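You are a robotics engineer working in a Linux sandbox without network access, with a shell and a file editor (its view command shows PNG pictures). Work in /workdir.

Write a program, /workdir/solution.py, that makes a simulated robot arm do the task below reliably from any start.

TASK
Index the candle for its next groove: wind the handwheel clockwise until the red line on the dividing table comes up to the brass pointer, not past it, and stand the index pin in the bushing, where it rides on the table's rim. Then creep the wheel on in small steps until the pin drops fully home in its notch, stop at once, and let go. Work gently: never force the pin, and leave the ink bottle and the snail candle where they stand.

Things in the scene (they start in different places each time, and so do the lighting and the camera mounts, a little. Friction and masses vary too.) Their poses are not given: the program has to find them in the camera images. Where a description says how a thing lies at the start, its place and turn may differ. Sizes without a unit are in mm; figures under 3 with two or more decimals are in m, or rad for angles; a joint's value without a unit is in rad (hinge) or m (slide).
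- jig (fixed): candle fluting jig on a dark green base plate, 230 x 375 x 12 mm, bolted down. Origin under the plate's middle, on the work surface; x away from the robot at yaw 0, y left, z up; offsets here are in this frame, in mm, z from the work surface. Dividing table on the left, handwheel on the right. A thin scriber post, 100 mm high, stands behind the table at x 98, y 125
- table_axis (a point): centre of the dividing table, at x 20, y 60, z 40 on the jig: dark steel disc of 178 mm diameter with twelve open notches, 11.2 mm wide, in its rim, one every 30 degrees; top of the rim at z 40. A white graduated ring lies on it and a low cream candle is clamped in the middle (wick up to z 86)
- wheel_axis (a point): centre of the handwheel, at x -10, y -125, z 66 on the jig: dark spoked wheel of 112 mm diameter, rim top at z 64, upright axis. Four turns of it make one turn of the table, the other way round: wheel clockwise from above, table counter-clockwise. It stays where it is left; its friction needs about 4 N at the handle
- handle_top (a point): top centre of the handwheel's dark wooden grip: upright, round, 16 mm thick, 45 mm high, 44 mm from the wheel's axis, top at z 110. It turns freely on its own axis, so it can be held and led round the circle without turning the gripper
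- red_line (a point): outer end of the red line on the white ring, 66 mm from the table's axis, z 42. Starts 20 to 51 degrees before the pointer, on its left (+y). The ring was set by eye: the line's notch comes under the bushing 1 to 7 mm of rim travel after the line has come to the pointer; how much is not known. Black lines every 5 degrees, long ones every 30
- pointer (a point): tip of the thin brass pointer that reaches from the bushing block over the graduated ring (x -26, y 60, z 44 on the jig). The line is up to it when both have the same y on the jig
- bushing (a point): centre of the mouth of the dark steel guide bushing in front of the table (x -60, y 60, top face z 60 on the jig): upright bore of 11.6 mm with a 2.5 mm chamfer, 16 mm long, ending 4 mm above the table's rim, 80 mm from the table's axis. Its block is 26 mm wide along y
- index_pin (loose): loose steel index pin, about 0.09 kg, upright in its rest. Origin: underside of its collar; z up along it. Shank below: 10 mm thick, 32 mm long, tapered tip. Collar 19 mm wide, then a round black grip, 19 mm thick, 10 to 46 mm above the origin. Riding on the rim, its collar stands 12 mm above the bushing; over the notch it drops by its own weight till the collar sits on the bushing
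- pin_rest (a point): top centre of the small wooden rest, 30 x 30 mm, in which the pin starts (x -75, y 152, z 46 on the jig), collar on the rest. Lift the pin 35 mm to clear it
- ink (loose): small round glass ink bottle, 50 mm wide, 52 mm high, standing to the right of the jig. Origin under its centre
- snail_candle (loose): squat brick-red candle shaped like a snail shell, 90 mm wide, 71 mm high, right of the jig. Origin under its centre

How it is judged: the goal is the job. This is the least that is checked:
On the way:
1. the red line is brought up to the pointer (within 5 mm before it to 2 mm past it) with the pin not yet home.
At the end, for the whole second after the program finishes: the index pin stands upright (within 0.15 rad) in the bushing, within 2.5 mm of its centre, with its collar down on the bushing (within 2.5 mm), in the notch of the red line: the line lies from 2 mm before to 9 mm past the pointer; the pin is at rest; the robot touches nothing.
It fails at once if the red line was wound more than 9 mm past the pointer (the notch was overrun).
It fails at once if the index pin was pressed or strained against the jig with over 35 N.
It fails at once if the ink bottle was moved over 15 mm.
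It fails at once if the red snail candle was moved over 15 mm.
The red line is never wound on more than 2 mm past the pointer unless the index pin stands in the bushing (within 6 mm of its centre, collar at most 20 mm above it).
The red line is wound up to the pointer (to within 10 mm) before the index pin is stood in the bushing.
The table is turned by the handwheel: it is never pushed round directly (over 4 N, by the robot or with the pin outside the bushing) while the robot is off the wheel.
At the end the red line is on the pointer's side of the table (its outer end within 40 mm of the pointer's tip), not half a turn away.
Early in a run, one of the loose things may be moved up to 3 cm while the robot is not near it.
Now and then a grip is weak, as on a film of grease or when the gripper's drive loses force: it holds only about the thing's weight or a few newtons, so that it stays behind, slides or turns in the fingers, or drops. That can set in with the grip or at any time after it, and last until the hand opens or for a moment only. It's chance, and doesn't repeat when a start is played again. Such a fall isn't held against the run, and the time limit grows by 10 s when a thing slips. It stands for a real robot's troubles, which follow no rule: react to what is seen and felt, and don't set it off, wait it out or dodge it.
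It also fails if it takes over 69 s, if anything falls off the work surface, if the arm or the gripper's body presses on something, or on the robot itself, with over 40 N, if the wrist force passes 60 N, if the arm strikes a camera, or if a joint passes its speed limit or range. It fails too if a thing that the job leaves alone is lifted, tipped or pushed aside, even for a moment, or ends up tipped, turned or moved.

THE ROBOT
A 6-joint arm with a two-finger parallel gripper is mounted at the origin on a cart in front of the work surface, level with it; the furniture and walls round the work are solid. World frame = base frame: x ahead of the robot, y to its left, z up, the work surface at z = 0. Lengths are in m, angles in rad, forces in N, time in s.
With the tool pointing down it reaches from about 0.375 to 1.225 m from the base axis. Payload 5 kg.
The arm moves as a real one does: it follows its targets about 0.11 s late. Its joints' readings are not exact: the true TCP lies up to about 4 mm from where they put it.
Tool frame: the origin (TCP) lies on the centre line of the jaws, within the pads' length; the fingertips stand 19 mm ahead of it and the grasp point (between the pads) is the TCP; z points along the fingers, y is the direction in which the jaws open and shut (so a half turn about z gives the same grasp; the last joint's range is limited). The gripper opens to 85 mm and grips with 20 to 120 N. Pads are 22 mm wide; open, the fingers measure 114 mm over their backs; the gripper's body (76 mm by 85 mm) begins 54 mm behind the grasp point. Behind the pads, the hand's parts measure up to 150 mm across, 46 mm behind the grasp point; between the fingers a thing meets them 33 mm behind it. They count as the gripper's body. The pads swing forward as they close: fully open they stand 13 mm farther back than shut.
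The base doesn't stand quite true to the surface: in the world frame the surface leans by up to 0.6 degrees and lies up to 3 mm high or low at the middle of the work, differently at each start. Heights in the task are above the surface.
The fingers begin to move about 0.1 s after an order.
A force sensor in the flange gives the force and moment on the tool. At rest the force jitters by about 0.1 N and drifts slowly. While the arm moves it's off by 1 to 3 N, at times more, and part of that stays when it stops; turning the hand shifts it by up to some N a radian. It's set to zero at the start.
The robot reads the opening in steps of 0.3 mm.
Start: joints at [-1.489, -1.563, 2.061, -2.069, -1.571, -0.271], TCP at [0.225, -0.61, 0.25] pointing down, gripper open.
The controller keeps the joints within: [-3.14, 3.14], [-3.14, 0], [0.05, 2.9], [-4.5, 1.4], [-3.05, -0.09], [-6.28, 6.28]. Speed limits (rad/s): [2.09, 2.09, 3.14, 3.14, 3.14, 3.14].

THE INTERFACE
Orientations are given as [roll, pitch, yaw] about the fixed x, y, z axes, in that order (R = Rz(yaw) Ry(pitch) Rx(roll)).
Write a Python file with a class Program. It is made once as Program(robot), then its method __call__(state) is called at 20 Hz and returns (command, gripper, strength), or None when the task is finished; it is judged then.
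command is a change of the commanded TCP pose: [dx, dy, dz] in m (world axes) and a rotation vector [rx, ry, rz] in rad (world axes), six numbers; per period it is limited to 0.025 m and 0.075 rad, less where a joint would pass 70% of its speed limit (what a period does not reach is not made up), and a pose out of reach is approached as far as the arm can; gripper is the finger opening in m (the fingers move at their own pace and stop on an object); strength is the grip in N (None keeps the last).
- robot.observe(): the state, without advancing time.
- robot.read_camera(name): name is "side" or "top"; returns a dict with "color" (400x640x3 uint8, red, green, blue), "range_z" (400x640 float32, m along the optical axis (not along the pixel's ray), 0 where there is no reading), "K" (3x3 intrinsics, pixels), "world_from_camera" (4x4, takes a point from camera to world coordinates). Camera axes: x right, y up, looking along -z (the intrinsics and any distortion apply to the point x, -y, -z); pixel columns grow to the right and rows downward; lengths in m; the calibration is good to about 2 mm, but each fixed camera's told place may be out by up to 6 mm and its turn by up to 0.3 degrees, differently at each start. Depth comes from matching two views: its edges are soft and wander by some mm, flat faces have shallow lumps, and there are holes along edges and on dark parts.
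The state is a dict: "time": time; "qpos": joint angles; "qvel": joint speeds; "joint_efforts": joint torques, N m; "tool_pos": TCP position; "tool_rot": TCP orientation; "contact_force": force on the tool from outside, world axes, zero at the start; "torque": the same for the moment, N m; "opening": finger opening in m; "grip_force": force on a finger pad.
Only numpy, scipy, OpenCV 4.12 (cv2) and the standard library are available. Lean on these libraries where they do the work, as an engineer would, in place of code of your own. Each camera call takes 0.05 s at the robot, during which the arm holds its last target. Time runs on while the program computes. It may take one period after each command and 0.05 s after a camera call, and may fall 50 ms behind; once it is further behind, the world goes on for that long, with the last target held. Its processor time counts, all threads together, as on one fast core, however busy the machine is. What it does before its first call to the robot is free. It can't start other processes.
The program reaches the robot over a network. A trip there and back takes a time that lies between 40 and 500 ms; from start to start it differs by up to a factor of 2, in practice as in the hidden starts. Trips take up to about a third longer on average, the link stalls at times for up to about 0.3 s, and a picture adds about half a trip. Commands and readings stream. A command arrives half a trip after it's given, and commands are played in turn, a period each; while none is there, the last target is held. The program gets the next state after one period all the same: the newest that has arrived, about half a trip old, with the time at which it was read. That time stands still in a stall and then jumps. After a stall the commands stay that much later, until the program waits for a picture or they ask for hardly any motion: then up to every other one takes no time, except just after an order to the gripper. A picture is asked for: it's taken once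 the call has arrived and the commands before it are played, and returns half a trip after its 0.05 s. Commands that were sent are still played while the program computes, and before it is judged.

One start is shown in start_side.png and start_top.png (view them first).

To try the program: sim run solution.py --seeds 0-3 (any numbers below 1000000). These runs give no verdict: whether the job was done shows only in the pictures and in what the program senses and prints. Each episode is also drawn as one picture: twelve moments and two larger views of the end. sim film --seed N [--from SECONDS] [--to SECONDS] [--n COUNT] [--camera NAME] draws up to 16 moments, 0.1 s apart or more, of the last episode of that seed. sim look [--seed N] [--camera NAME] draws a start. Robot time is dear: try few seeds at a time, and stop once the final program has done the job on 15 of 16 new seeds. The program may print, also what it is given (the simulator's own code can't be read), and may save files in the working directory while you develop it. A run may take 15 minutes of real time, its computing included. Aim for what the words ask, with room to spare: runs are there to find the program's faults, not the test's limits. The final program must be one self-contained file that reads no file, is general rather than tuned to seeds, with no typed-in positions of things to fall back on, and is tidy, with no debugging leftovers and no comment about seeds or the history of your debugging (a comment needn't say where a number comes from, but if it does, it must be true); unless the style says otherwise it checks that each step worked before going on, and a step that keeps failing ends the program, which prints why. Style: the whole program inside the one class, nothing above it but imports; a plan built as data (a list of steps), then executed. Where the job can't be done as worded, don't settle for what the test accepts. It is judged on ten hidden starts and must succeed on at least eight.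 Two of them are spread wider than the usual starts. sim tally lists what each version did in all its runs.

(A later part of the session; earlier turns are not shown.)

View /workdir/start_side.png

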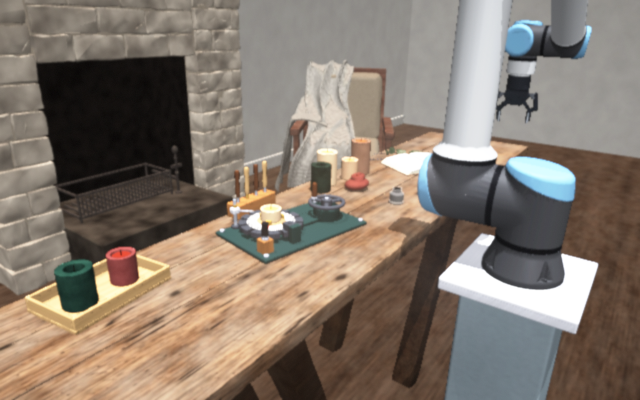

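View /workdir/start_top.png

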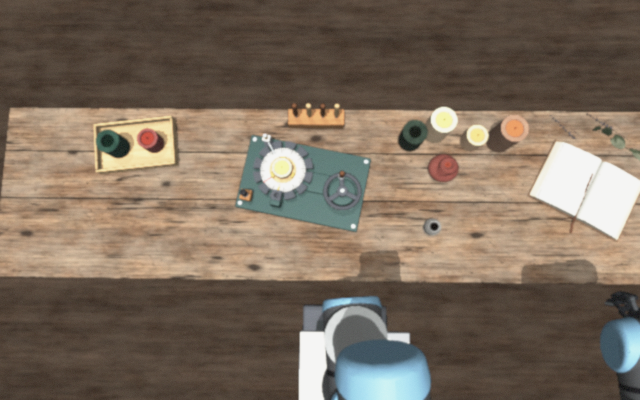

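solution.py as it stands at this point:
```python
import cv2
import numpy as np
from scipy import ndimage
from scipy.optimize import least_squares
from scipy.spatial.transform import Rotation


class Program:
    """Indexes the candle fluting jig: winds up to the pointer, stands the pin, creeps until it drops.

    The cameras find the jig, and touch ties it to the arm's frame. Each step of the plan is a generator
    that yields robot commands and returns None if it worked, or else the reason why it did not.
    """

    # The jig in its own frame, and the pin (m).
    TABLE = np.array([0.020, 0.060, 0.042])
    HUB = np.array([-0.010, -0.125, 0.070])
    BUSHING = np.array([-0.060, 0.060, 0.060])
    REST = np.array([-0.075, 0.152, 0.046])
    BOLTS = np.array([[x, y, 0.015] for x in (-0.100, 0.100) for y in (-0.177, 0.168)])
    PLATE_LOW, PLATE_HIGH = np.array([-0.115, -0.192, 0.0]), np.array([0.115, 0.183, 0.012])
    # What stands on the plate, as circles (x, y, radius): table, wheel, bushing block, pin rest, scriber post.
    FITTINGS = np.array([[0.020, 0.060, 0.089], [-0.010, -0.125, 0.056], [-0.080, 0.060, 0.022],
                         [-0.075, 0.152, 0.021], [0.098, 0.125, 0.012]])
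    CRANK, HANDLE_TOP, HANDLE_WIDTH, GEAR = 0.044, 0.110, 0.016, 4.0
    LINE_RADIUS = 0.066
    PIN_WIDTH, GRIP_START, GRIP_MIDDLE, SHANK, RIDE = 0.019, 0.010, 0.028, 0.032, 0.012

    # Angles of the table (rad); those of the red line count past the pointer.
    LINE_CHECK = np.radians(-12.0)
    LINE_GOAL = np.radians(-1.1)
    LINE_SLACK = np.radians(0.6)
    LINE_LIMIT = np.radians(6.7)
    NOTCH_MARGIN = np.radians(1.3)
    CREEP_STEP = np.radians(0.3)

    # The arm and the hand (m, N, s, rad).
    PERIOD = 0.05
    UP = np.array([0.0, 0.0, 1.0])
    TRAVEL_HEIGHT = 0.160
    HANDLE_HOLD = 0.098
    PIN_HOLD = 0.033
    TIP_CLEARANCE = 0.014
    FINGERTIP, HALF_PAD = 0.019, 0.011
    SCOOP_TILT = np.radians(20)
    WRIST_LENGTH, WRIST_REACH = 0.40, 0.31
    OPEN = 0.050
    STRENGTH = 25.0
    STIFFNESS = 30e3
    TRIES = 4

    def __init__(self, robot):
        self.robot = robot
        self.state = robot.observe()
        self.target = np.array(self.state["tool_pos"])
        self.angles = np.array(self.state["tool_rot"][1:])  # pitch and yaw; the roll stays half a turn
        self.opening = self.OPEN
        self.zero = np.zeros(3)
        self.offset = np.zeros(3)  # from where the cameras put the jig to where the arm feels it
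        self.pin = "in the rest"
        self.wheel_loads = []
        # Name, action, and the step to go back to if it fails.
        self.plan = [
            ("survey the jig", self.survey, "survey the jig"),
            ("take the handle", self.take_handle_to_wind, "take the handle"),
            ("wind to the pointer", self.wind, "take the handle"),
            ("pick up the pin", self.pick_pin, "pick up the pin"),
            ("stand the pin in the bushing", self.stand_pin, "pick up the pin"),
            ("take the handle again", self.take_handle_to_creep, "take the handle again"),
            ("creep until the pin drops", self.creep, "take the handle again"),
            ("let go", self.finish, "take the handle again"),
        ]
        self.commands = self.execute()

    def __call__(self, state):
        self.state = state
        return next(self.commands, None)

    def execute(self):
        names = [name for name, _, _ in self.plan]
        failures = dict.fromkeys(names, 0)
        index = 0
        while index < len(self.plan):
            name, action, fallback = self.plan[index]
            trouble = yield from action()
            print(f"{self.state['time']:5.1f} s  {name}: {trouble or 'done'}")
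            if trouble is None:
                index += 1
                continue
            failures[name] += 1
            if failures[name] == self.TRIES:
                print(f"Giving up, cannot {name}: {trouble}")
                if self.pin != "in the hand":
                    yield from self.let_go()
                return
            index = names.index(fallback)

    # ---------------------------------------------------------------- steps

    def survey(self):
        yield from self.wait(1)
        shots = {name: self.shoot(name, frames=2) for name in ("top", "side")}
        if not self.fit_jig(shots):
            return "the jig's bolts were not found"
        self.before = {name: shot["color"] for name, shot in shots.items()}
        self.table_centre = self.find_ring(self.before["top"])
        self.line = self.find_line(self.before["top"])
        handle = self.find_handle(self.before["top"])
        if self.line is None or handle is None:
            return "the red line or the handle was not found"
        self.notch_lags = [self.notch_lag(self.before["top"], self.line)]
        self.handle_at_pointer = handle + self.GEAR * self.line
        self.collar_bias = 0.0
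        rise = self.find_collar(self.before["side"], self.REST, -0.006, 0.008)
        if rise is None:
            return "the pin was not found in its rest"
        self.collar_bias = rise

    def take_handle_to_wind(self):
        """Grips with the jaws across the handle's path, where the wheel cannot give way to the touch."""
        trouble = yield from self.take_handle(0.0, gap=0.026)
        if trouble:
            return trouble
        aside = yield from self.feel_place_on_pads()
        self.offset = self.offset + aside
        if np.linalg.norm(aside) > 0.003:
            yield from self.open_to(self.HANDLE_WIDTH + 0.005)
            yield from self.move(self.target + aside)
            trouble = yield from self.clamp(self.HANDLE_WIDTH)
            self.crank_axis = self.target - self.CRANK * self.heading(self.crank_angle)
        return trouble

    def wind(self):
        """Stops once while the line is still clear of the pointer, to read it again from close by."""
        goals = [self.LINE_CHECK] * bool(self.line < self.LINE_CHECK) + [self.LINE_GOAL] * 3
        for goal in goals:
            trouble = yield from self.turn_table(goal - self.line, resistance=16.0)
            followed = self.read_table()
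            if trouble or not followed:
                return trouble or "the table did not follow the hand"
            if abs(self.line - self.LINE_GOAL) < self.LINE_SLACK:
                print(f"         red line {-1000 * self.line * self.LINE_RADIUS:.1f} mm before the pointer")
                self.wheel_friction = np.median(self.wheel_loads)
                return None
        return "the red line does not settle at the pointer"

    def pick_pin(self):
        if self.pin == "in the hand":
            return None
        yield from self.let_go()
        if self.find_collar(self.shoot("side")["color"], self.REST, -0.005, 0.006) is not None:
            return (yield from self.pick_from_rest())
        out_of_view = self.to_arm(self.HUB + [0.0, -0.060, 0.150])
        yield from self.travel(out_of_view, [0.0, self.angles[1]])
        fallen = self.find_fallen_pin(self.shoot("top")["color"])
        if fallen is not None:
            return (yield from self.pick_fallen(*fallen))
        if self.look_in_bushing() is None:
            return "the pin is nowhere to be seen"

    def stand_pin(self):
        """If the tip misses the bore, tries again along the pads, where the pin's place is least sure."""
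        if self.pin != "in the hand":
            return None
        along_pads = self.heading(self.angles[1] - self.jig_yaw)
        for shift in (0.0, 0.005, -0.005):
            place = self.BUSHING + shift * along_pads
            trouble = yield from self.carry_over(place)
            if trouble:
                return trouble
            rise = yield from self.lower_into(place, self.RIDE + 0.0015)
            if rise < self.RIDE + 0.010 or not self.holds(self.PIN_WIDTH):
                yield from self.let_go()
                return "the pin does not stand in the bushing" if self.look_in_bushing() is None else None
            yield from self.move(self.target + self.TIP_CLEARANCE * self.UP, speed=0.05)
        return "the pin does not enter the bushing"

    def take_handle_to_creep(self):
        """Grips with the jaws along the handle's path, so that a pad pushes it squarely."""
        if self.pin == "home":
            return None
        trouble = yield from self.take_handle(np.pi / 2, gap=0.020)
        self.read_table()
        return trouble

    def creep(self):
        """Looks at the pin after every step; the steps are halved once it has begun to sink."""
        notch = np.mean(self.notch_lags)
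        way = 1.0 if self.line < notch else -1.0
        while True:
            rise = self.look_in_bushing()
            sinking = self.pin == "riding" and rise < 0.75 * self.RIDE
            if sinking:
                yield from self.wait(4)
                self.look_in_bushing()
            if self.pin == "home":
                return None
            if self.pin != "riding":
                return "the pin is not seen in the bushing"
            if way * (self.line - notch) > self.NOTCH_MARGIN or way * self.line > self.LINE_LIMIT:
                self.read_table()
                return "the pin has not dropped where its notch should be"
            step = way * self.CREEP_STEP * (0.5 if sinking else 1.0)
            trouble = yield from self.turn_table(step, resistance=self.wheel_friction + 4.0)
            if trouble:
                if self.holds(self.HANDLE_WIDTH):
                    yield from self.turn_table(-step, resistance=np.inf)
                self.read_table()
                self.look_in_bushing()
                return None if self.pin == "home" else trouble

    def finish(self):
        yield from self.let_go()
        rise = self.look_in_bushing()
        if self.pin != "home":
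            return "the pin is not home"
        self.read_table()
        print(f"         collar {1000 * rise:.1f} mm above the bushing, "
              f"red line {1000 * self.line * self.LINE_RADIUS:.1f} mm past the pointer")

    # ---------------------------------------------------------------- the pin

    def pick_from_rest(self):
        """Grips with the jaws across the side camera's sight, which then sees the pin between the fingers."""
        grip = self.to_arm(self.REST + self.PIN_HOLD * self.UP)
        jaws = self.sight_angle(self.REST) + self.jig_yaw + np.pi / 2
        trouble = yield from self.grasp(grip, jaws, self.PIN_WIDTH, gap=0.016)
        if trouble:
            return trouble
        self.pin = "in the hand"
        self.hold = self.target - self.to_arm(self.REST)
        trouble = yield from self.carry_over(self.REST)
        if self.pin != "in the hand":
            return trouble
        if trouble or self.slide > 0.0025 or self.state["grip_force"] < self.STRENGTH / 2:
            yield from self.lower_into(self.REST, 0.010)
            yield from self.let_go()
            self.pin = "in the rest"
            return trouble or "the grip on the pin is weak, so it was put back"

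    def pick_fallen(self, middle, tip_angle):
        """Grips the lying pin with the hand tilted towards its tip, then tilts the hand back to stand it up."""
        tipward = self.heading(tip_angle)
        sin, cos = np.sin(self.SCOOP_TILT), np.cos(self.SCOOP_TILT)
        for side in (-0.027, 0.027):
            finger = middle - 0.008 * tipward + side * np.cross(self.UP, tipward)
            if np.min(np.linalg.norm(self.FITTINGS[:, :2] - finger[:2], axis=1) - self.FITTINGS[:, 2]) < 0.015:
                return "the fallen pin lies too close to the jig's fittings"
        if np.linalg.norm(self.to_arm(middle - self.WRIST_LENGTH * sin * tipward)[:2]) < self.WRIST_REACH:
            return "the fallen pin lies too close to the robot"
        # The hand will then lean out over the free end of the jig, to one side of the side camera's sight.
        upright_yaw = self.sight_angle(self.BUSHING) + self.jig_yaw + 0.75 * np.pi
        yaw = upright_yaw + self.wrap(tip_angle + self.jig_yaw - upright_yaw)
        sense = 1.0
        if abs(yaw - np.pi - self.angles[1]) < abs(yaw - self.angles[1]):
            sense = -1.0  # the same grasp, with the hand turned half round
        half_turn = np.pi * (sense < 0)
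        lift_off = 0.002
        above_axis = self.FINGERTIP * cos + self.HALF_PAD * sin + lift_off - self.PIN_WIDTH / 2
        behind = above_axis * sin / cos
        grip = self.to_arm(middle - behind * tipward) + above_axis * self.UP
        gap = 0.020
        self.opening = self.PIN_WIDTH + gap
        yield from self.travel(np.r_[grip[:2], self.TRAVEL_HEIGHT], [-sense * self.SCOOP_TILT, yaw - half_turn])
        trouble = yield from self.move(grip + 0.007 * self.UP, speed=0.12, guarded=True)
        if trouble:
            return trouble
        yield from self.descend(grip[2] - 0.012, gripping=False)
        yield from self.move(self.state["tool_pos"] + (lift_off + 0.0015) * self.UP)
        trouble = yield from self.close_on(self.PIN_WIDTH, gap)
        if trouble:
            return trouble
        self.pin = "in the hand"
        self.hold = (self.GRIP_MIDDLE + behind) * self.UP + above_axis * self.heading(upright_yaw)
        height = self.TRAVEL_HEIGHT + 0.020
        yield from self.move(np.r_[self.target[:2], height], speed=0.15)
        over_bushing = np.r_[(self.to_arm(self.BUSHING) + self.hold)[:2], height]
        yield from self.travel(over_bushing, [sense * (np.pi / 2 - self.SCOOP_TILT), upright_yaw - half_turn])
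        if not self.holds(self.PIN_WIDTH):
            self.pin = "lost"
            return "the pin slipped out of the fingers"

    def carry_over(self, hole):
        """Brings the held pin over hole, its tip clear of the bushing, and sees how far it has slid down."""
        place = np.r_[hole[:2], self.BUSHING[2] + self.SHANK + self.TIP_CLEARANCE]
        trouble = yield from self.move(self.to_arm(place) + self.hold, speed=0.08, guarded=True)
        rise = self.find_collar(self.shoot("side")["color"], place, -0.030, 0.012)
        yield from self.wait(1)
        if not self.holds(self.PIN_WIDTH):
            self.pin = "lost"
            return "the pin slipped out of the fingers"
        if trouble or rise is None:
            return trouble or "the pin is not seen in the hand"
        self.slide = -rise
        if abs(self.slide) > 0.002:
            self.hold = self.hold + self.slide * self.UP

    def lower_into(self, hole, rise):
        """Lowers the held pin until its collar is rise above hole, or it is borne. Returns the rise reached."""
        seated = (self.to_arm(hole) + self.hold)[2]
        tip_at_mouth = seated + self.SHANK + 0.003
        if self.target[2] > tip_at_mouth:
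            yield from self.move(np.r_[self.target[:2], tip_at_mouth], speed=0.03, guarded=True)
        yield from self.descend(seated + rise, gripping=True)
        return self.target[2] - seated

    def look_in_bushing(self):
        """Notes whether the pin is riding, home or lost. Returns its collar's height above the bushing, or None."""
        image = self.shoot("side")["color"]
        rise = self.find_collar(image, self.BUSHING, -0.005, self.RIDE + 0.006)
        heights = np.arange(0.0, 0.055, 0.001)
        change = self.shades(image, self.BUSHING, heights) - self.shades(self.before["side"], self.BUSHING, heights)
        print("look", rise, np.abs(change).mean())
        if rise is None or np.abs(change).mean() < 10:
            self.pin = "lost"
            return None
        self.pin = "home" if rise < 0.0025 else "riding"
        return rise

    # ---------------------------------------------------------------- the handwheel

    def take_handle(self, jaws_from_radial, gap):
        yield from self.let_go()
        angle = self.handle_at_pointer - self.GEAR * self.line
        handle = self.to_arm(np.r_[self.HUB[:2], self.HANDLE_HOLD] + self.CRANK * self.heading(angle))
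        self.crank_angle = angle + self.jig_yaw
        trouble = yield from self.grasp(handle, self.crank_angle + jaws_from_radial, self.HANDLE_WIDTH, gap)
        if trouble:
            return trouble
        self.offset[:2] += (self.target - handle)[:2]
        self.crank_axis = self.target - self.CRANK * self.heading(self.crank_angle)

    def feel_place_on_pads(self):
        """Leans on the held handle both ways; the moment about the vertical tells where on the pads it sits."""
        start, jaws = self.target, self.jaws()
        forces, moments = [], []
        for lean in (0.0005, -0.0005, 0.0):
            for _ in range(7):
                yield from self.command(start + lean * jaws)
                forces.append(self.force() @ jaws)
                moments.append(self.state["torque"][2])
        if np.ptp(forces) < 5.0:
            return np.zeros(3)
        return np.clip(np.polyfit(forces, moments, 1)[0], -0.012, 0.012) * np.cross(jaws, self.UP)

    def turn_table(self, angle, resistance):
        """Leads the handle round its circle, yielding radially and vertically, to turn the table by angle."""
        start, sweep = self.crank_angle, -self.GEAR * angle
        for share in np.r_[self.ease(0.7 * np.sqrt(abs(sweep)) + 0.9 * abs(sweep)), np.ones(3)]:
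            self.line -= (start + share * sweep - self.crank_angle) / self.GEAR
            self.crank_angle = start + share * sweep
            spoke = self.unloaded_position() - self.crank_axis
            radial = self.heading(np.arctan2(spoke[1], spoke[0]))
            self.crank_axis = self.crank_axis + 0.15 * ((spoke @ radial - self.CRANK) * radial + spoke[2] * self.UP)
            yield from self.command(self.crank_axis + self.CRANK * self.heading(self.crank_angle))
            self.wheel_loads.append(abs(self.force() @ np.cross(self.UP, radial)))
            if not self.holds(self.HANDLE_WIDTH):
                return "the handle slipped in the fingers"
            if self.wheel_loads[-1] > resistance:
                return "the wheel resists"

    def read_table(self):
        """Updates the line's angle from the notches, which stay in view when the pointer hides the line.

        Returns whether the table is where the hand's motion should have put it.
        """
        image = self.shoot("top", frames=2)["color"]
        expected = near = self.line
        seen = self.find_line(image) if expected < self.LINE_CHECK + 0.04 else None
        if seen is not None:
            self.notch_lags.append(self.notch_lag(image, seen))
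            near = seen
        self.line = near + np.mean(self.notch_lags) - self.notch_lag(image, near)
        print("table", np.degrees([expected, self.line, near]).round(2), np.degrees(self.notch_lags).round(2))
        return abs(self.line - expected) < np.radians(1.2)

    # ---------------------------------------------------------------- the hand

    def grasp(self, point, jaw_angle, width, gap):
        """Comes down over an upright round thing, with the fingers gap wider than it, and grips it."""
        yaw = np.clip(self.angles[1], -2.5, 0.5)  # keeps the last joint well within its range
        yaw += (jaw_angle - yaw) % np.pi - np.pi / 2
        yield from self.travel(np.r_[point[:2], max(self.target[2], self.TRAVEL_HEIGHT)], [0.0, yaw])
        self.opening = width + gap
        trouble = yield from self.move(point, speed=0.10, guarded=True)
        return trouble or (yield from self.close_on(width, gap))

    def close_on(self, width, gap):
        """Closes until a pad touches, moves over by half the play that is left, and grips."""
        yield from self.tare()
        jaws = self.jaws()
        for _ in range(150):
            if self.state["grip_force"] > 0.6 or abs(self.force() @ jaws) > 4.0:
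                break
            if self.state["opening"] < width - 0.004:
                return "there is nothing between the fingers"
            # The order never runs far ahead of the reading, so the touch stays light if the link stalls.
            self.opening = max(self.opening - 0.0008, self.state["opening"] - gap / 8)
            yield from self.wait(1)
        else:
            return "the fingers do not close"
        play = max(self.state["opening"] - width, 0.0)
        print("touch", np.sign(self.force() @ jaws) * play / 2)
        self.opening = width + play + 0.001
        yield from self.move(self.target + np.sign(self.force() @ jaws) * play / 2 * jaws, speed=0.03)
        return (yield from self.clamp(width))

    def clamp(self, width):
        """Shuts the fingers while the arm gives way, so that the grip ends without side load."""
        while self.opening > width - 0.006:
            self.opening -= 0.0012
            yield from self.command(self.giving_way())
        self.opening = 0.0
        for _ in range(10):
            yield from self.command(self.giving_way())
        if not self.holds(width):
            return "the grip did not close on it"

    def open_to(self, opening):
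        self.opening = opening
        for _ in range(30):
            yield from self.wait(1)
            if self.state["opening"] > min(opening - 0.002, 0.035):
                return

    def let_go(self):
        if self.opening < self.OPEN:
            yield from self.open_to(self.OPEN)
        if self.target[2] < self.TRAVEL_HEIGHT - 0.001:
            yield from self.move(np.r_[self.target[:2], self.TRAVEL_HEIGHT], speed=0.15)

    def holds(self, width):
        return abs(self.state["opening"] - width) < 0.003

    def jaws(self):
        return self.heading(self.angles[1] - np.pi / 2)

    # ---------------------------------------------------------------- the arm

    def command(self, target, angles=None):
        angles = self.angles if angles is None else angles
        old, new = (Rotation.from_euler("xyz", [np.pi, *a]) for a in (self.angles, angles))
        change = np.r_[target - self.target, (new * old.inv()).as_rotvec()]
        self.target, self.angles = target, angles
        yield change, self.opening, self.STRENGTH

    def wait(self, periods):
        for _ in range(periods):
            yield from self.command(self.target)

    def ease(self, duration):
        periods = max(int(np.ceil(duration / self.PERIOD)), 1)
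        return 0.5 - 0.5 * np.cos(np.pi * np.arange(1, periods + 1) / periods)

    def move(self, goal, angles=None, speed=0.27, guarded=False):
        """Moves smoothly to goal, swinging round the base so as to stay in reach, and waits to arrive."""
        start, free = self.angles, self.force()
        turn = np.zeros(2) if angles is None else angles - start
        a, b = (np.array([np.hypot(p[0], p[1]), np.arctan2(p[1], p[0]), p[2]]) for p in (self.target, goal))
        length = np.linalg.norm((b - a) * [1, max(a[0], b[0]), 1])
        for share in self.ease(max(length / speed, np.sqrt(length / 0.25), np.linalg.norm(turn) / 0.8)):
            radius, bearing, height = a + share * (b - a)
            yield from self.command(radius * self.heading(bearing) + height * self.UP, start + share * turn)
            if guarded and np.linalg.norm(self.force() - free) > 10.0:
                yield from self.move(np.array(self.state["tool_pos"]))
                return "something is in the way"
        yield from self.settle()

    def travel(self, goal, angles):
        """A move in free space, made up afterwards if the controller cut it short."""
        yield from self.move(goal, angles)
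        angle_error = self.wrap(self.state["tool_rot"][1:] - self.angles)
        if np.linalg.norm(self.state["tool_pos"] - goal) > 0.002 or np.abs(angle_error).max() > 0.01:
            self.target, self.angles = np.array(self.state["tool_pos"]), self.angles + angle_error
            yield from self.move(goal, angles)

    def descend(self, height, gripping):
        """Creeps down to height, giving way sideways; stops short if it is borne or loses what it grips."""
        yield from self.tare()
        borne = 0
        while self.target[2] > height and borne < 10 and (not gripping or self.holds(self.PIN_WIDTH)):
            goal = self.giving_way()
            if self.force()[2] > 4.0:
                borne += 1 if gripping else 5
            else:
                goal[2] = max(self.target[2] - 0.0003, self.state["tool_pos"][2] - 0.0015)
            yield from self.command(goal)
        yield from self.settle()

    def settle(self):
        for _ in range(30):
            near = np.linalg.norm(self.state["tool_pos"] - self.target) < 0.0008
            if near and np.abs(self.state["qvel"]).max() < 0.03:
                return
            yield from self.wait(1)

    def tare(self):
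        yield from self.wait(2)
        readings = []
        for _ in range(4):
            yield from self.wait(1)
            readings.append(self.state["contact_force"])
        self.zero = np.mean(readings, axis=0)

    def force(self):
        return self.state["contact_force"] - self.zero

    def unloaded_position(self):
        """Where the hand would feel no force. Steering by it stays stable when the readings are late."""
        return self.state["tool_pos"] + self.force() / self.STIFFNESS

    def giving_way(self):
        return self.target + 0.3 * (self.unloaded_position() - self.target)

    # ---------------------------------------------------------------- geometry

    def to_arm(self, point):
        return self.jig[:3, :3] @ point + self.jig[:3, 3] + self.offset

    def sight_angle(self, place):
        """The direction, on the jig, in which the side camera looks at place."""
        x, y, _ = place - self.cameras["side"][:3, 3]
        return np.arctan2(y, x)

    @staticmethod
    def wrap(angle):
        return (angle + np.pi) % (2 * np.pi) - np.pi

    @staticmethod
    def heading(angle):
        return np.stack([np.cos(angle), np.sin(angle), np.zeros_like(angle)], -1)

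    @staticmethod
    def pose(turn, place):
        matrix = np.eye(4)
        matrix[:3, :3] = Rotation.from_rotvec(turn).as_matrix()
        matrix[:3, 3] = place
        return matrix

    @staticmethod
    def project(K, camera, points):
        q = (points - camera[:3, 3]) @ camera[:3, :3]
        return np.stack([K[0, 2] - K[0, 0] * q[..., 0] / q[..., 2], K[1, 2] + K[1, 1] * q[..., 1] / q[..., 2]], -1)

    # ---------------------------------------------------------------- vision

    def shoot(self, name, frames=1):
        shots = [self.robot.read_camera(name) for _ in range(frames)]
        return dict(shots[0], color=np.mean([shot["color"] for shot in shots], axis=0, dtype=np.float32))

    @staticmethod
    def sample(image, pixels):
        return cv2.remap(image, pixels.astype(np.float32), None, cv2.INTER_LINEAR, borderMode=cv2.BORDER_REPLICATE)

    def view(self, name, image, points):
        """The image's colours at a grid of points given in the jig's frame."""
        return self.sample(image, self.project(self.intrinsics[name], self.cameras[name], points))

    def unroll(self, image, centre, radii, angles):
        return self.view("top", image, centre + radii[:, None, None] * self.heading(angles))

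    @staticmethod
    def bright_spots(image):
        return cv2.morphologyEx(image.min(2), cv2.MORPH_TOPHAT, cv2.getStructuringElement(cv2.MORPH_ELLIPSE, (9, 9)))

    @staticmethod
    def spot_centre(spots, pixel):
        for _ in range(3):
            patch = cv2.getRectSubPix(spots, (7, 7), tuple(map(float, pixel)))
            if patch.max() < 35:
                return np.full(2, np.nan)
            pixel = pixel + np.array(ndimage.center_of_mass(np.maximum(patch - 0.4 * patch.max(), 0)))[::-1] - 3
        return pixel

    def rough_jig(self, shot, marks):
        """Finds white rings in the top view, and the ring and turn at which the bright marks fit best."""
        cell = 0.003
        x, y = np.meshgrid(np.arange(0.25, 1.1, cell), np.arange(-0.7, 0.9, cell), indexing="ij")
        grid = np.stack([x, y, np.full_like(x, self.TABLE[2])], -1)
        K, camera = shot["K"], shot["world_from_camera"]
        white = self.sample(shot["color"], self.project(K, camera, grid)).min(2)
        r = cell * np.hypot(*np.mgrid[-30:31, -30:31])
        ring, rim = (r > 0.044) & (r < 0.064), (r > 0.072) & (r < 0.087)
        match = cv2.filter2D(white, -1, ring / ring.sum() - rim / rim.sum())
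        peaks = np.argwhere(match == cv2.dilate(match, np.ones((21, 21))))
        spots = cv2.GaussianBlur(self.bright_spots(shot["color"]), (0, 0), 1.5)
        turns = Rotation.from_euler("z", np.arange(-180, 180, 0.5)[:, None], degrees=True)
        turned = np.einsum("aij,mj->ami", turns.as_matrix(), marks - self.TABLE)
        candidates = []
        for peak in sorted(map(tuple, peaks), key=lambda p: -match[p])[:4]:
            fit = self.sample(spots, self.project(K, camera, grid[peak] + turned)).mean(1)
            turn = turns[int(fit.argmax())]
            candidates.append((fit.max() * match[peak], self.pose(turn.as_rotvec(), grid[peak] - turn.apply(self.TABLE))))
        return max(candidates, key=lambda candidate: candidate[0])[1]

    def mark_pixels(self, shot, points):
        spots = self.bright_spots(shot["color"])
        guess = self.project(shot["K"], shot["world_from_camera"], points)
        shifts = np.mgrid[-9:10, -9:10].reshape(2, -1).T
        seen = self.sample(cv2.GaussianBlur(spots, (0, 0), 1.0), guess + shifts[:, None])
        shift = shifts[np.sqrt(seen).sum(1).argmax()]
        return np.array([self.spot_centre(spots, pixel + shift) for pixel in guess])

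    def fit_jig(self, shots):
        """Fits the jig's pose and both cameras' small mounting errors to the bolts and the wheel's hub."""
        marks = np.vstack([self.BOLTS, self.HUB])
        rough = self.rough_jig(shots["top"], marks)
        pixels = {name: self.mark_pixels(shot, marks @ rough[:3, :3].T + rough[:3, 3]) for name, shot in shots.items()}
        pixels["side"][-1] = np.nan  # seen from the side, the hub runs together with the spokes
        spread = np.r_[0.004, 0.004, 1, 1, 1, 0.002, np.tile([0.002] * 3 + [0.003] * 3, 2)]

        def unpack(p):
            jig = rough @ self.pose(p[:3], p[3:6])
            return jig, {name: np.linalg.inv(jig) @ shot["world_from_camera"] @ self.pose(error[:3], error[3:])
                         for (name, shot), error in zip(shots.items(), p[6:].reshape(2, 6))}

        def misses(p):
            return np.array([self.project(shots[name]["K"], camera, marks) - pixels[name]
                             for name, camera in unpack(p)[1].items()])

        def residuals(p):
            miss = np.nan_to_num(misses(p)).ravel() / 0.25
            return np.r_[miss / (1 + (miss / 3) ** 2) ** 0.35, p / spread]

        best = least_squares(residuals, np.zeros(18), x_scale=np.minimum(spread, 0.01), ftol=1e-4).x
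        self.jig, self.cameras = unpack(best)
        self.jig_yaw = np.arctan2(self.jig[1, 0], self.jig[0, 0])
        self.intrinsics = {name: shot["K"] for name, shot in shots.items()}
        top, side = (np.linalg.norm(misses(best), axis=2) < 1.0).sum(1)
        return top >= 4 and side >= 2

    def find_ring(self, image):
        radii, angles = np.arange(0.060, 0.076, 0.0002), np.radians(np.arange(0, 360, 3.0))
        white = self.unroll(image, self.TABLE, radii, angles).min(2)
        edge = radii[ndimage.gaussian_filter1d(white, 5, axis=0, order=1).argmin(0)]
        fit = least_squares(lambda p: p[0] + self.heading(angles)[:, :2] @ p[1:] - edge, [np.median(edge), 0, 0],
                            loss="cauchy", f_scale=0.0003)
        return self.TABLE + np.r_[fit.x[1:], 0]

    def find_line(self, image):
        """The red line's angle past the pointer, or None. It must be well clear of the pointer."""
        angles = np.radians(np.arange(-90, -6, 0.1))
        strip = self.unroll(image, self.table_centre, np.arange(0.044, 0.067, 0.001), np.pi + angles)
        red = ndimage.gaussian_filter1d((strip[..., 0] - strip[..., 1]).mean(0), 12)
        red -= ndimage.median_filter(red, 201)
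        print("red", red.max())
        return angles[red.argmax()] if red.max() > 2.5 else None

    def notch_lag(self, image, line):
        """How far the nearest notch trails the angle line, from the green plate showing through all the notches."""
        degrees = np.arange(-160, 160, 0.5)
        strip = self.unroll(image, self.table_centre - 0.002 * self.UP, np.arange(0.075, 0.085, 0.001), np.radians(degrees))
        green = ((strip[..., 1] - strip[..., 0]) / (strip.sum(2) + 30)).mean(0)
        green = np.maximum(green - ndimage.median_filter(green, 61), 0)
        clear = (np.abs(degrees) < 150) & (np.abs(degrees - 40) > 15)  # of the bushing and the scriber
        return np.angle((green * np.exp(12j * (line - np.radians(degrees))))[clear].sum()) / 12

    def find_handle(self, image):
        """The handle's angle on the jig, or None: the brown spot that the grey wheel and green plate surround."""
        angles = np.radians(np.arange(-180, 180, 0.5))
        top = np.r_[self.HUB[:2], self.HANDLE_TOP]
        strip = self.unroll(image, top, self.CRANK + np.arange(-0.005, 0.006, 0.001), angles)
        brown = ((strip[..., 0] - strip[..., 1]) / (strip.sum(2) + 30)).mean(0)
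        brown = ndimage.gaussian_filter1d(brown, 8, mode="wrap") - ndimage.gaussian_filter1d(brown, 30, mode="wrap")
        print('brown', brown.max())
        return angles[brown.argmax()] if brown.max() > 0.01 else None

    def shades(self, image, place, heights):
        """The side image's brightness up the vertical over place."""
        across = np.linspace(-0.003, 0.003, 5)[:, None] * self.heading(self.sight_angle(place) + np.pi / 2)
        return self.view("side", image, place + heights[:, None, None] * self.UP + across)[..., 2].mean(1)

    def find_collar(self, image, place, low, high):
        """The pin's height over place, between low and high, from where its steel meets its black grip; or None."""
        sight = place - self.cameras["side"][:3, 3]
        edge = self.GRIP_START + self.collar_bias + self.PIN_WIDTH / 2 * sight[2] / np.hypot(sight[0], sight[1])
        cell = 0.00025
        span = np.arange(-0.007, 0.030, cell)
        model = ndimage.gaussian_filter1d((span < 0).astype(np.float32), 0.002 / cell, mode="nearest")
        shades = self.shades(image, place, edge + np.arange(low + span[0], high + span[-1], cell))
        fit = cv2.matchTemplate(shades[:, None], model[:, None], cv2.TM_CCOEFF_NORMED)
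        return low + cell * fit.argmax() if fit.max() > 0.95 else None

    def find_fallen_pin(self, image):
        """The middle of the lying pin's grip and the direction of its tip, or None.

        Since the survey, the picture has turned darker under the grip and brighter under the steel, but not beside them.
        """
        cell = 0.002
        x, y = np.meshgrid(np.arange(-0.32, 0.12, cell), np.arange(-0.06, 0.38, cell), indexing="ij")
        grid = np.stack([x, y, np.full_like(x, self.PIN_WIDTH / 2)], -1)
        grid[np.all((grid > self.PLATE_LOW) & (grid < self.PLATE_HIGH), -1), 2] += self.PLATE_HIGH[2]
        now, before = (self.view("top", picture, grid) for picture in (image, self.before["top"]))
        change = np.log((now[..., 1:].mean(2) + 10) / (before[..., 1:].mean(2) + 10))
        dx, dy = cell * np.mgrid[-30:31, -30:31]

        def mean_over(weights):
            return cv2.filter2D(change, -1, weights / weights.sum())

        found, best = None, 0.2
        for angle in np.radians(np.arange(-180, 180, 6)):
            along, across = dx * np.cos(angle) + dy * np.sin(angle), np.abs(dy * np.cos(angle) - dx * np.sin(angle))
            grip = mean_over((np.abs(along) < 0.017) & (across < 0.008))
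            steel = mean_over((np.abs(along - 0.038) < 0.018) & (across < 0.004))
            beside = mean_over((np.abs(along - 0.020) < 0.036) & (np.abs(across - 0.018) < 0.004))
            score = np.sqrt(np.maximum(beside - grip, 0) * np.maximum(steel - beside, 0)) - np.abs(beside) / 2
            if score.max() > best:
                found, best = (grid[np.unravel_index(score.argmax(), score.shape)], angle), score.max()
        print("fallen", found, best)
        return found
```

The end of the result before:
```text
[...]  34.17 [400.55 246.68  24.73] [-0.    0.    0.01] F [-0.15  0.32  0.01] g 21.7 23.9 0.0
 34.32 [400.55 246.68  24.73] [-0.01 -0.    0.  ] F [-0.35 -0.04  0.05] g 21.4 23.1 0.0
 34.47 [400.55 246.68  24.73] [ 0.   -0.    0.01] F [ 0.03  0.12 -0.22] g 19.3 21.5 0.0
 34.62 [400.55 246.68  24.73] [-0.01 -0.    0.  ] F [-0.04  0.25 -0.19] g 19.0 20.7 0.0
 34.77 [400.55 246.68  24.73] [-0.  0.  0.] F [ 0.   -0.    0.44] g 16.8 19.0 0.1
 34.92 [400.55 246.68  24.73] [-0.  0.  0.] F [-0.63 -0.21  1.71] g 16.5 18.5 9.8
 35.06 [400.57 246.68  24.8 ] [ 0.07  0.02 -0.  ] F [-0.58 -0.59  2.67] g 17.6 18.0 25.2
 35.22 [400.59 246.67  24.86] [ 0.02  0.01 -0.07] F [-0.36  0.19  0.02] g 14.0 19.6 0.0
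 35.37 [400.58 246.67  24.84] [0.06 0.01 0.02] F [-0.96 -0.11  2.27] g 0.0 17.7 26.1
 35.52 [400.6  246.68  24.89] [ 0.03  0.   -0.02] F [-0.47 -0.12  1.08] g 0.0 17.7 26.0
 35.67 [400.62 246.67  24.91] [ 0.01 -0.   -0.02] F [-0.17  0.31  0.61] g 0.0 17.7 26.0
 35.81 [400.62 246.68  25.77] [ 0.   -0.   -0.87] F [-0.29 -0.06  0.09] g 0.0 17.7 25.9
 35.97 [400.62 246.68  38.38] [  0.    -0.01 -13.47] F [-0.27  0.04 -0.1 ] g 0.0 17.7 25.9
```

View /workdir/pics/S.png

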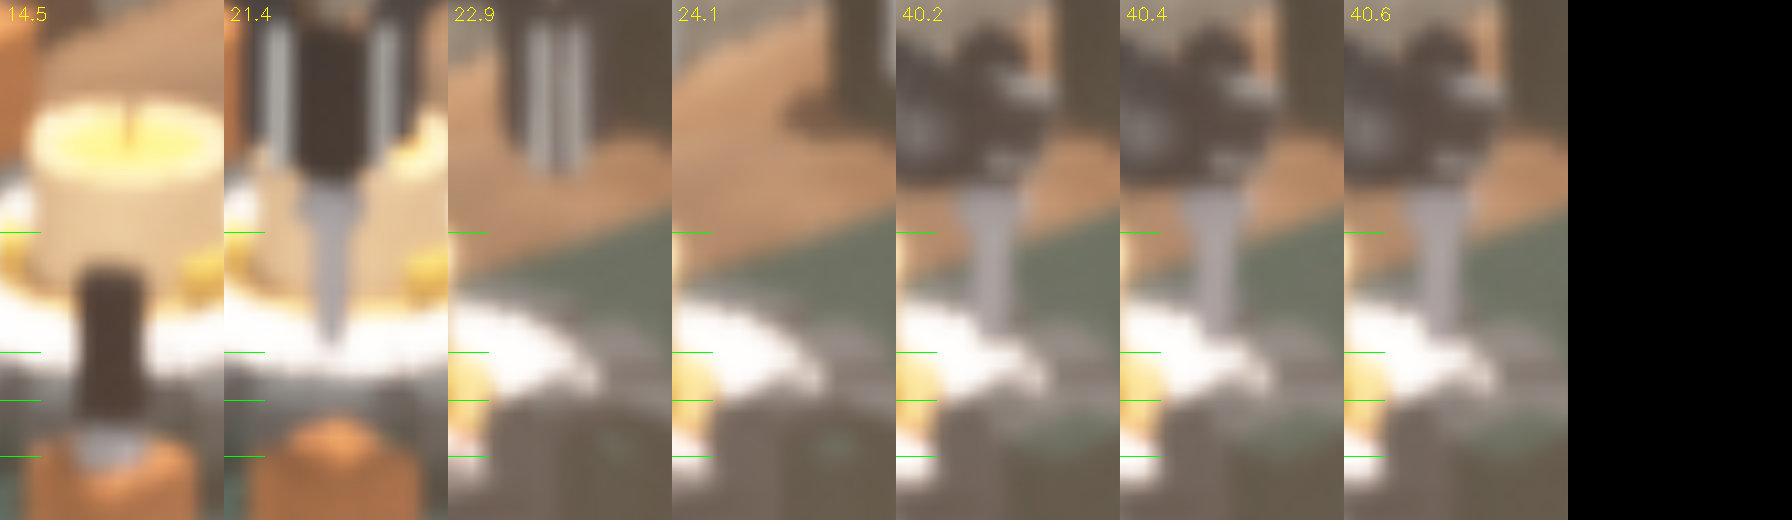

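```bash
cd /workdir; python3 - <<'E'
s=open('solution.py').read()
def between(a,b,new):
    global s
    i=s.index(a);j=s.index(b,i);s=s[:i]+new+s[j:]
def rep(a,b):
    global s
    assert s.count(a)==1,a
    s=s.replace(a,b)
between("    def carry_over","    def lower_into",'''    def carry_over(self, hole):
        """Brings the held pin over hole, its tip clear of the bushing, and corrects for how it sits in the hand."""
        place = np.r_[hole[:2], self.BUSHING[2] + self.SHANK + self.TIP_CLEARANCE]
        trouble = yield from self.move(self.to_arm(place) + self.hold, speed=0.08, guarded=True)
        image = self.shoot("side")["color"]
        yield from self.wait(1)
        if not self.holds(self.PIN_WIDTH):
            self.pin = "lost"
            return "the pin slipped out of the fingers"
        if trouble:
            return trouble
        if abs(self.angles[0]) > 0.5:  # a tilted hand hides the grip, and the arm's error differs in that pose
            self.hold = self.hold - self.jig[:3, :3] @ self.find_shank(image, place)
            return (yield from self.move(self.to_arm(place) + self.hold, guarded=True))
        rise = self.find_collar(image, place, -0.030, 0.012)
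        if rise is None:
            return "the pin is not seen in the hand"
        self.slide = -rise
        if self.slide > 0.002:
            self.hold = self.hold + self.slide * self.UP

''')
rep('''tries again along the pads, where the pin's place is least sure."""''','''tries again along the side camera's sight, where its place is least sure."""''')
rep("along_pads = self.heading(self.angles[1] - self.jig_yaw)","along_sight = self.heading(self.sight_angle(self.BUSHING))")
rep("shift * along_pads","shift * along_sight")
rep("self.RIDE + 0.0015)","self.RIDE + 0.003)")
rep("self.target[2] - 0.0003, self.state[\"tool_pos\"][2] - 0.0015","self.target[2] - 0.00025, self.state[\"tool_pos\"][2] - 0.0012")
rep("self.force()[2] > 4.0","self.force()[2] > 3.0")
rep("""        gap = 0.020
        self.opening = self.PIN_WIDTH + gap
""","""        self.opening = self.PIN_WIDTH + 0.020
""")
rep("yield from self.close_on(self.PIN_WIDTH, gap)","yield from self.clamp(self.PIN_WIDTH)")
rep("(self.GRIP_MIDDLE + behind) * self.UP","(self.GRIP_MIDDLE + behind + 0.002) * self.UP")
rep("    def find_fallen_pin",'''    def find_shank(self, image, place):
        """How far the shank hanging under place lies to one side of it, across the side camera's sight."""
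        across = np.arange(-0.016, 0.016, 0.00025)[:, None] * self.heading(self.sight_angle(place) + np.pi / 2)
        points = place + np.arange(-0.024, -0.004, 0.001)[:, None, None] * self.UP + across
        now, before = (self.view("side", picture, points) for picture in (image, self.before["side"]))
        change = np.minimum(np.linalg.norm(now - before, axis=2), 60).mean(0)
        print("shank", across[ndimage.gaussian_filter1d(change, 16, mode="constant").argmax()])
        return across[ndimage.gaussian_filter1d(change, 16, mode="constant").argmax()]

    def find_fallen_pin''')
open('solution.py','w').write(s)
E
python3 - <<'E'
import pickle,numpy as np,glob
from solution import Program
for f in sorted(glob.glob('/workdir/d/r_*.pk')):
    L,ims,v=pickle.load(open(f,'rb'));s=Program.__new__(Program);s.__dict__.update(v)
    S=[c['color'].astype(np.float32) for t,n,c in ims if n=='side'];s.before={'side':S[0]}
    print(f,end=' ');s.find_shank(S[-1] if 'e0b0cd' in f else S[4],np.array([-.06,.06,.106]))
E
(cat solution.py wrap.py inj.py; echo "MODE=('drop',);DROPY=.125") > dev.py; sim run dev.py --seeds 12-13 | grep -v 'look\|red [0-9]\|table \['
```

```text
/workdir/d/r_123df4.pk shank [0.00085264 0.00091406 0.        ]
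/workdir/d/r_16e0a7.pk shank [1.19626612e-17 7.03475175e-18 0.00000000e+00]
/workdir/d/r_675e5e.pk shank [-0.00613347 -0.00624043 -0.        ]
/workdir/d/r_6c6788.pk shank [-0.00079619 -0.00096363 -0.        ]
/workdir/d/r_9bd8f4.pk shank [-0.00046429 -0.00058901 -0.        ]
/workdir/d/r_a157df.pk shank [0.00116744 0.00044674 0.        ]
/workdir/d/r_a2d7e1.pk shank [0.00021611 0.00012569 0.        ]
/workdir/d/r_a7a0ca.pk shank [0.00053226 0.00052839 0.        ]
/workdir/d/r_b8d329.pk shank [-0.0058143  -0.00686978 -0.        ]
/workdir/d/r_cb02f1.pk shank [-0.00613347 -0.00624043 -0.        ]
/workdir/d/r_cb03e2.pk shank [-0.00022636 -0.00010613 -0.        ]
/workdir/d/r_d212ce.pk shank [-0.00035391 -0.0003532  -0.        ]
/workdir/d/r_e0b0cd.pk shank [0.00280387 0.00285277 0.        ]
/workdir/d/r_f334a7.pk shank [1.16056134e-17 7.60938440e-18 0.00000000e+00]
/workdir/d/r_f6f5c9.pk shank [-0.00565279 -0.00667896 -0.        ]
seed 12: stopped at 69.00 s: out of time (69.0 s, 0.9 s of it while the program computed)
  peaks (forces smoothed over 0.04 s; joint_speed as a share of its limit): {'wrist_N': 10.06, 'joint_speed': 0.45}
  printed:
    log 54f357
    brown 0.056739885
      0.0 s  survey the jig: done
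    touch -0.0002959999999999994
     10.1 s  take the handle: done
             red line 1.3 mm before the pointer
     13.2 s  wind to the pointer: done
    touch 0.0026040000000000004
     22.4 s  pick up the pin: done
    INJECT drop 22.75
     23.9 s  stand the pin in the bushing: the pin slipped out of the fingers
    fallen (array([-0.296 , -0.06  ,  0.0095]), np.float64(-2.0943951023931953)) 0.47497022
     38.2 s  pick up the pin: the grip did not close on it
    fallen (array([-0.296 , -0.06  ,  0.0095]), np.float64(-2.0943951023931953)) 0.47306815
     52.2 s  pick up the pin: the grip did not close on it
    fallen (array([-0.296 , -0.06  ,  0.0095]), np.float64(-2.0943951023931953)) 0.47030368
     65.6 s  pick up the pin: the grip did not close on it
    jig [0.515 0.178 0.001] 13.3 offset [ 0.1 -0.2  0. ]
seed 13: ran (32.15 s, 1.42 s of it while the program computed)
  peaks (forces smoothed over 0.04 s; joint_speed as a share of its limit): {'wrist_N': 18.32, 'joint_speed': 0.33}
  printed:
    log cc3d4c
    brown 0.053942405
      0.0 s  survey the jig: done
    touch 0.0017920000000000002
     10.8 s  take the handle: done
             red line 1.1 mm before the pointer
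     15.7 s  wind to the pointer: done
    touch 2.000000000000092e-05
     24.5 s  pick up the pin: done
    INJECT drop 24.9167
     26.1 s  stand the pin in the bushing: the pin slipped out of the fingers
    fallen (array([-0.032 ,  0.084 ,  0.0215]), np.float64(2.5132741228718345)) 0.5754231
     28.5 s  pick up the pin: the fallen pin lies too close to the jig's fittings
    fallen (array([-0.032 ,  0.084 ,  0.0215]), np.float64(2.5132741228718345)) 0.57683855
     29.1 s  pick up the pin: the fallen pin lies too close to the jig's fittings
    fallen (array([-0.032 ,  0.084 ,  0.0215]), np.float64(2.5132741228718345)) 0.5770667
     29.7 s  pick up the pin: the fallen pin lies too close to the jig's fittings
    fallen (array([-0.032 ,  0.084 ,  0.0215]), np.float64(2.5132741228718345)) 0.5774422
     30.3 s  pick up the pin: the fallen pin lies too close to the jig's fittings
    Giving up, cannot pick up the pin: the fallen pin lies too close to the jig's fittings
    jig [0.517 0.289 0.002] 2.6 offset [-2.   1.3  0. ]
seed 12 drawn, picture: /workdir/pics/film_25_12.png
seed 13 drawn, picture: /workdir/pics/film_25_13.png
2 run
```

```bash
cd /workdir; python3 - <<'E'
import pickle,cv2,numpy as np
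R=[]
for f in ('54f357','cc3d4c'):
    L,ims,v=pickle.load(open('d/r_%s.pk'%f,'rb'))
    T=[c['color'] for t,n,c in ims if n=='top']
    R.append(cv2.resize(T[6][120:330,170:420,::-1],None,fx=4,fy=4,interpolation=cv2.INTER_CUBIC))
cv2.imwrite('pics/S.png',np.hstack(R))
E
```

View /workdir/pics/S.png

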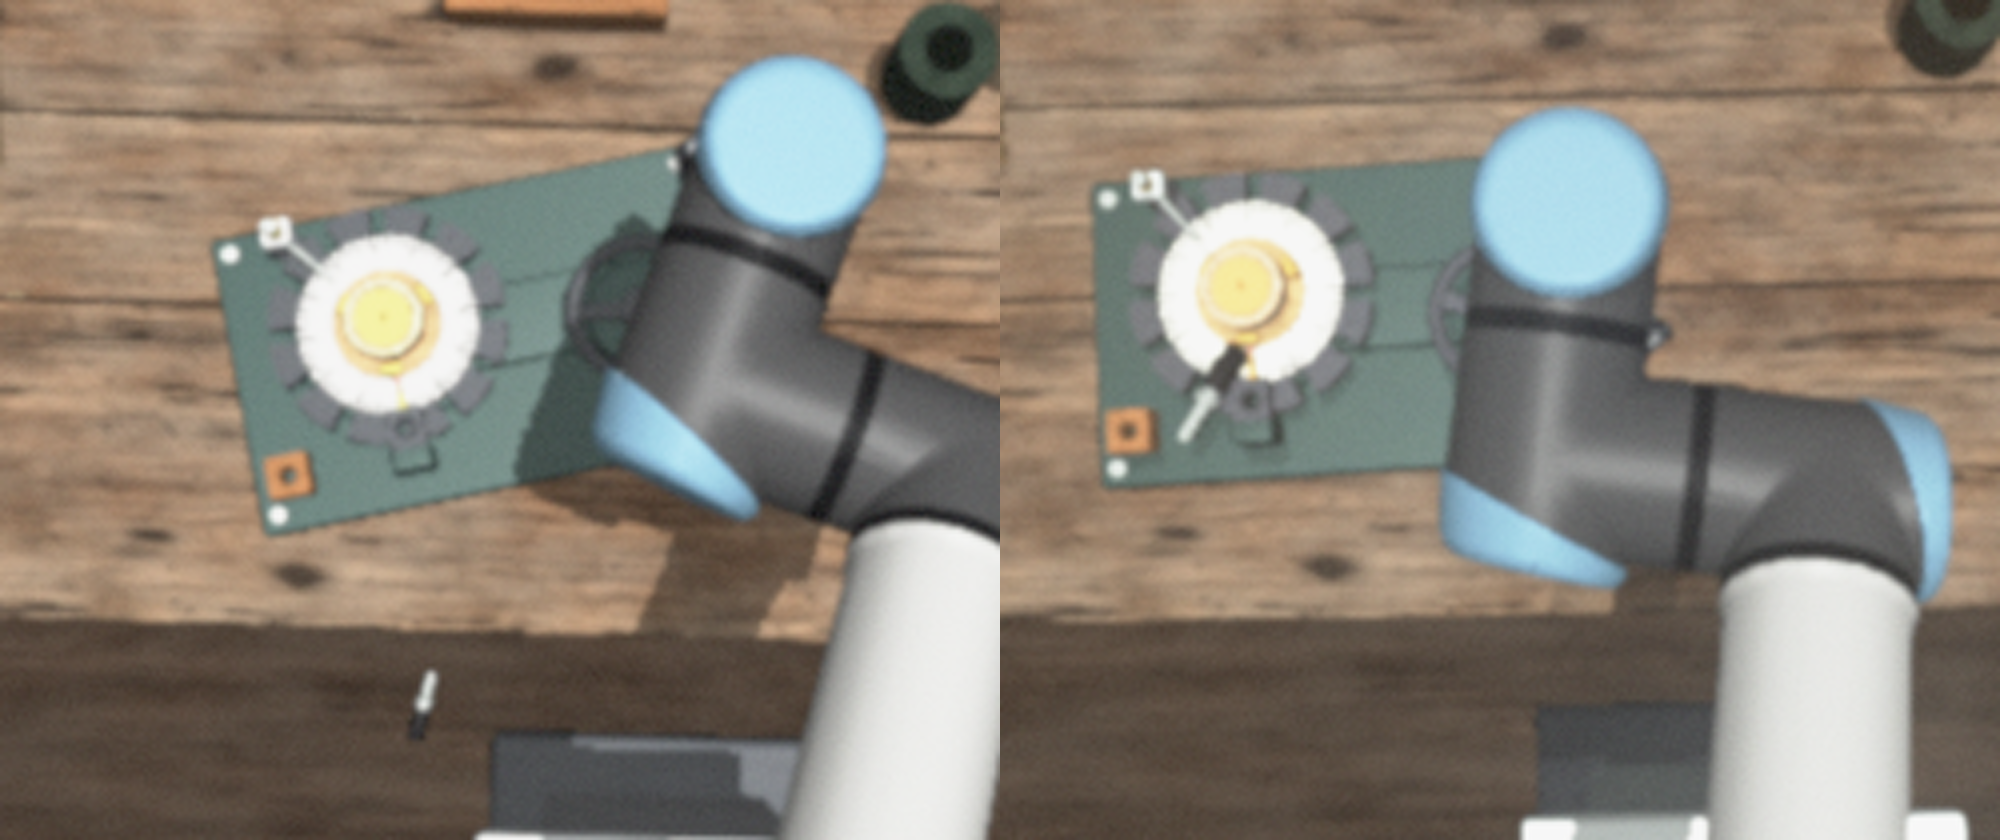

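```bash
cd /workdir; python3 - <<'E'
s=open('solution.py').read()
def rep(a,b):
    global s
    assert s.count(a)==1,a
    s=s.replace(a,b)
rep('self.find_fallen_pin(self.shoot("top")["color"])','self.find_fallen_pin(self.shoot("top"))')
rep("def find_fallen_pin(self, image):","def find_fallen_pin(self, shot):")
rep('''grid) for picture in (image, self.before["top"]))
        change = np.log''','''grid) for picture in (shot["color"], self.before["top"]))
        distance = (self.cameras["top"][:3, 3] - grid) @ self.cameras["top"][:3, 2]
        level = np.abs(self.view("top", shot["range_z"], grid) - distance) < 0.06
        on_bench = cv2.blur(level.astype(np.float32), (25, 25)) > 0.75
        change = np.log''')
rep("            if score.max() > best:","            score *= on_bench\n            if score.max() > best:")
rep('''        if np.linalg.norm(self.to_arm(middle - self.WRIST_LENGTH * sin * tipward)[:2]) < self.WRIST_REACH:
''','''        wrist = middle - self.WRIST_LENGTH * sin * tipward
        if min(np.linalg.norm(self.to_arm(point)[:2]) for point in (middle, wrist)) < self.NEAREST:
''')
rep("WRIST_LENGTH, WRIST_REACH = 0.40, 0.31","WRIST_LENGTH, NEAREST = 0.40, 0.33")
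open('solution.py','w').write(s)
E
python3 - <<'E'
import pickle,numpy as np,glob
from solution import Program
for f in '675e5e e0b0cd f6f5c9 54f357 cc3d4c'.split():
    L,ims,v=pickle.load(open('/workdir/d/r_%s.pk'%f,'rb'));s=Program.__new__(Program);s.__dict__.update(v)
    T=[dict(c,color=c['color'].astype(np.float32)) for t,n,c in ims if n=='top']
    s.find_fallen_pin(T[6]);s.find_fallen_pin(T[5])
E
(cat solution.py wrap.py inj.py; echo "MODE=('drop',);DROPY=.125") > dev.py; sim run dev.py --seeds 10 | grep -v 'red [0-9]\|table \['
```

```text
fallen (array([-0.142 ,  0.138 ,  0.0095]), np.float64(2.827433388230814)) 0.40083933
fallen None 0.2
fallen (array([-0.2   ,  0.094 ,  0.0095]), np.float64(1.7802358370342162)) 0.45291197
fallen None 0.2
fallen (array([-0.1   ,  0.13  ,  0.0215]), np.float64(2.722713633111154)) 0.36354378
fallen None 0.2
fallen None 0.2
fallen (array([-1.62000000e-01,  5.55111512e-17,  9.50000000e-03]), np.float64(-1.6755160819145565)) 0.3814967
fallen (array([-0.032 ,  0.084 ,  0.0215]), np.float64(2.5132741228718345)) 0.5754231
fallen None 0.2
seed 10: ran (60.52 s, 0.28 s of it while the program computed)
  peaks (forces smoothed over 0.04 s; joint_speed as a share of its limit): {'wrist_N': 18.44, 'joint_speed': 0.57}
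  printed:
    log c8c5f2
    brown 0.058035053
      0.0 s  survey the jig: done
    touch 0.0009759999999999994
      9.7 s  take the handle: done
             red line 1.2 mm before the pointer
     13.2 s  wind to the pointer: done
    touch 0.001380000000000001
     21.6 s  pick up the pin: done
    INJECT drop 21.9833
     23.1 s  stand the pin in the bushing: the pin slipped out of the fingers
    fallen (array([-0.2   ,  0.094 ,  0.0095]), np.float64(1.7802358370342162)) 0.45291197
     37.5 s  pick up the pin: done
    shank [0.00280387 0.00285277 0.        ]
    look 0.0115 44.3373
     44.5 s  stand the pin in the bushing: done
    touch -0.0008400000000000005
     51.0 s  take the handle again: done
    look 0.01125 45.48274
    look 0.01125 45.793068
    look 0.011 46.255814
    look 0.011 45.65454
    look 0.01075 45.064262
    look 0.010499999999999999 44.058704
    look 0.009999999999999998 44.492924
    look 0.009999999999999998 44.213516
    look 0.009999999999999998 44.633358
    look 0.009750000000000002 45.621674
    look 0.009999999999999998 45.716805
    look 0.009999999999999998 46.472813
    look 0.009750000000000002 47.270718
    look 0.0032500000000000003 52.38528
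    look 0.0002500000000000002 58.379646
     57.5 s  creep until the pin drops: done
    look 0.0002500000000000002 58.130245
             collar 0.3 mm above the bushing, red line 3.4 mm past the pointer
     58.7 s  let go: done
    jig [0.582 0.126 0.   ] -9.7 offset [-0.1 -1.3  0. ]
seed 10 drawn, picture: /workdir/pics/film_26_10.png
1 run
```

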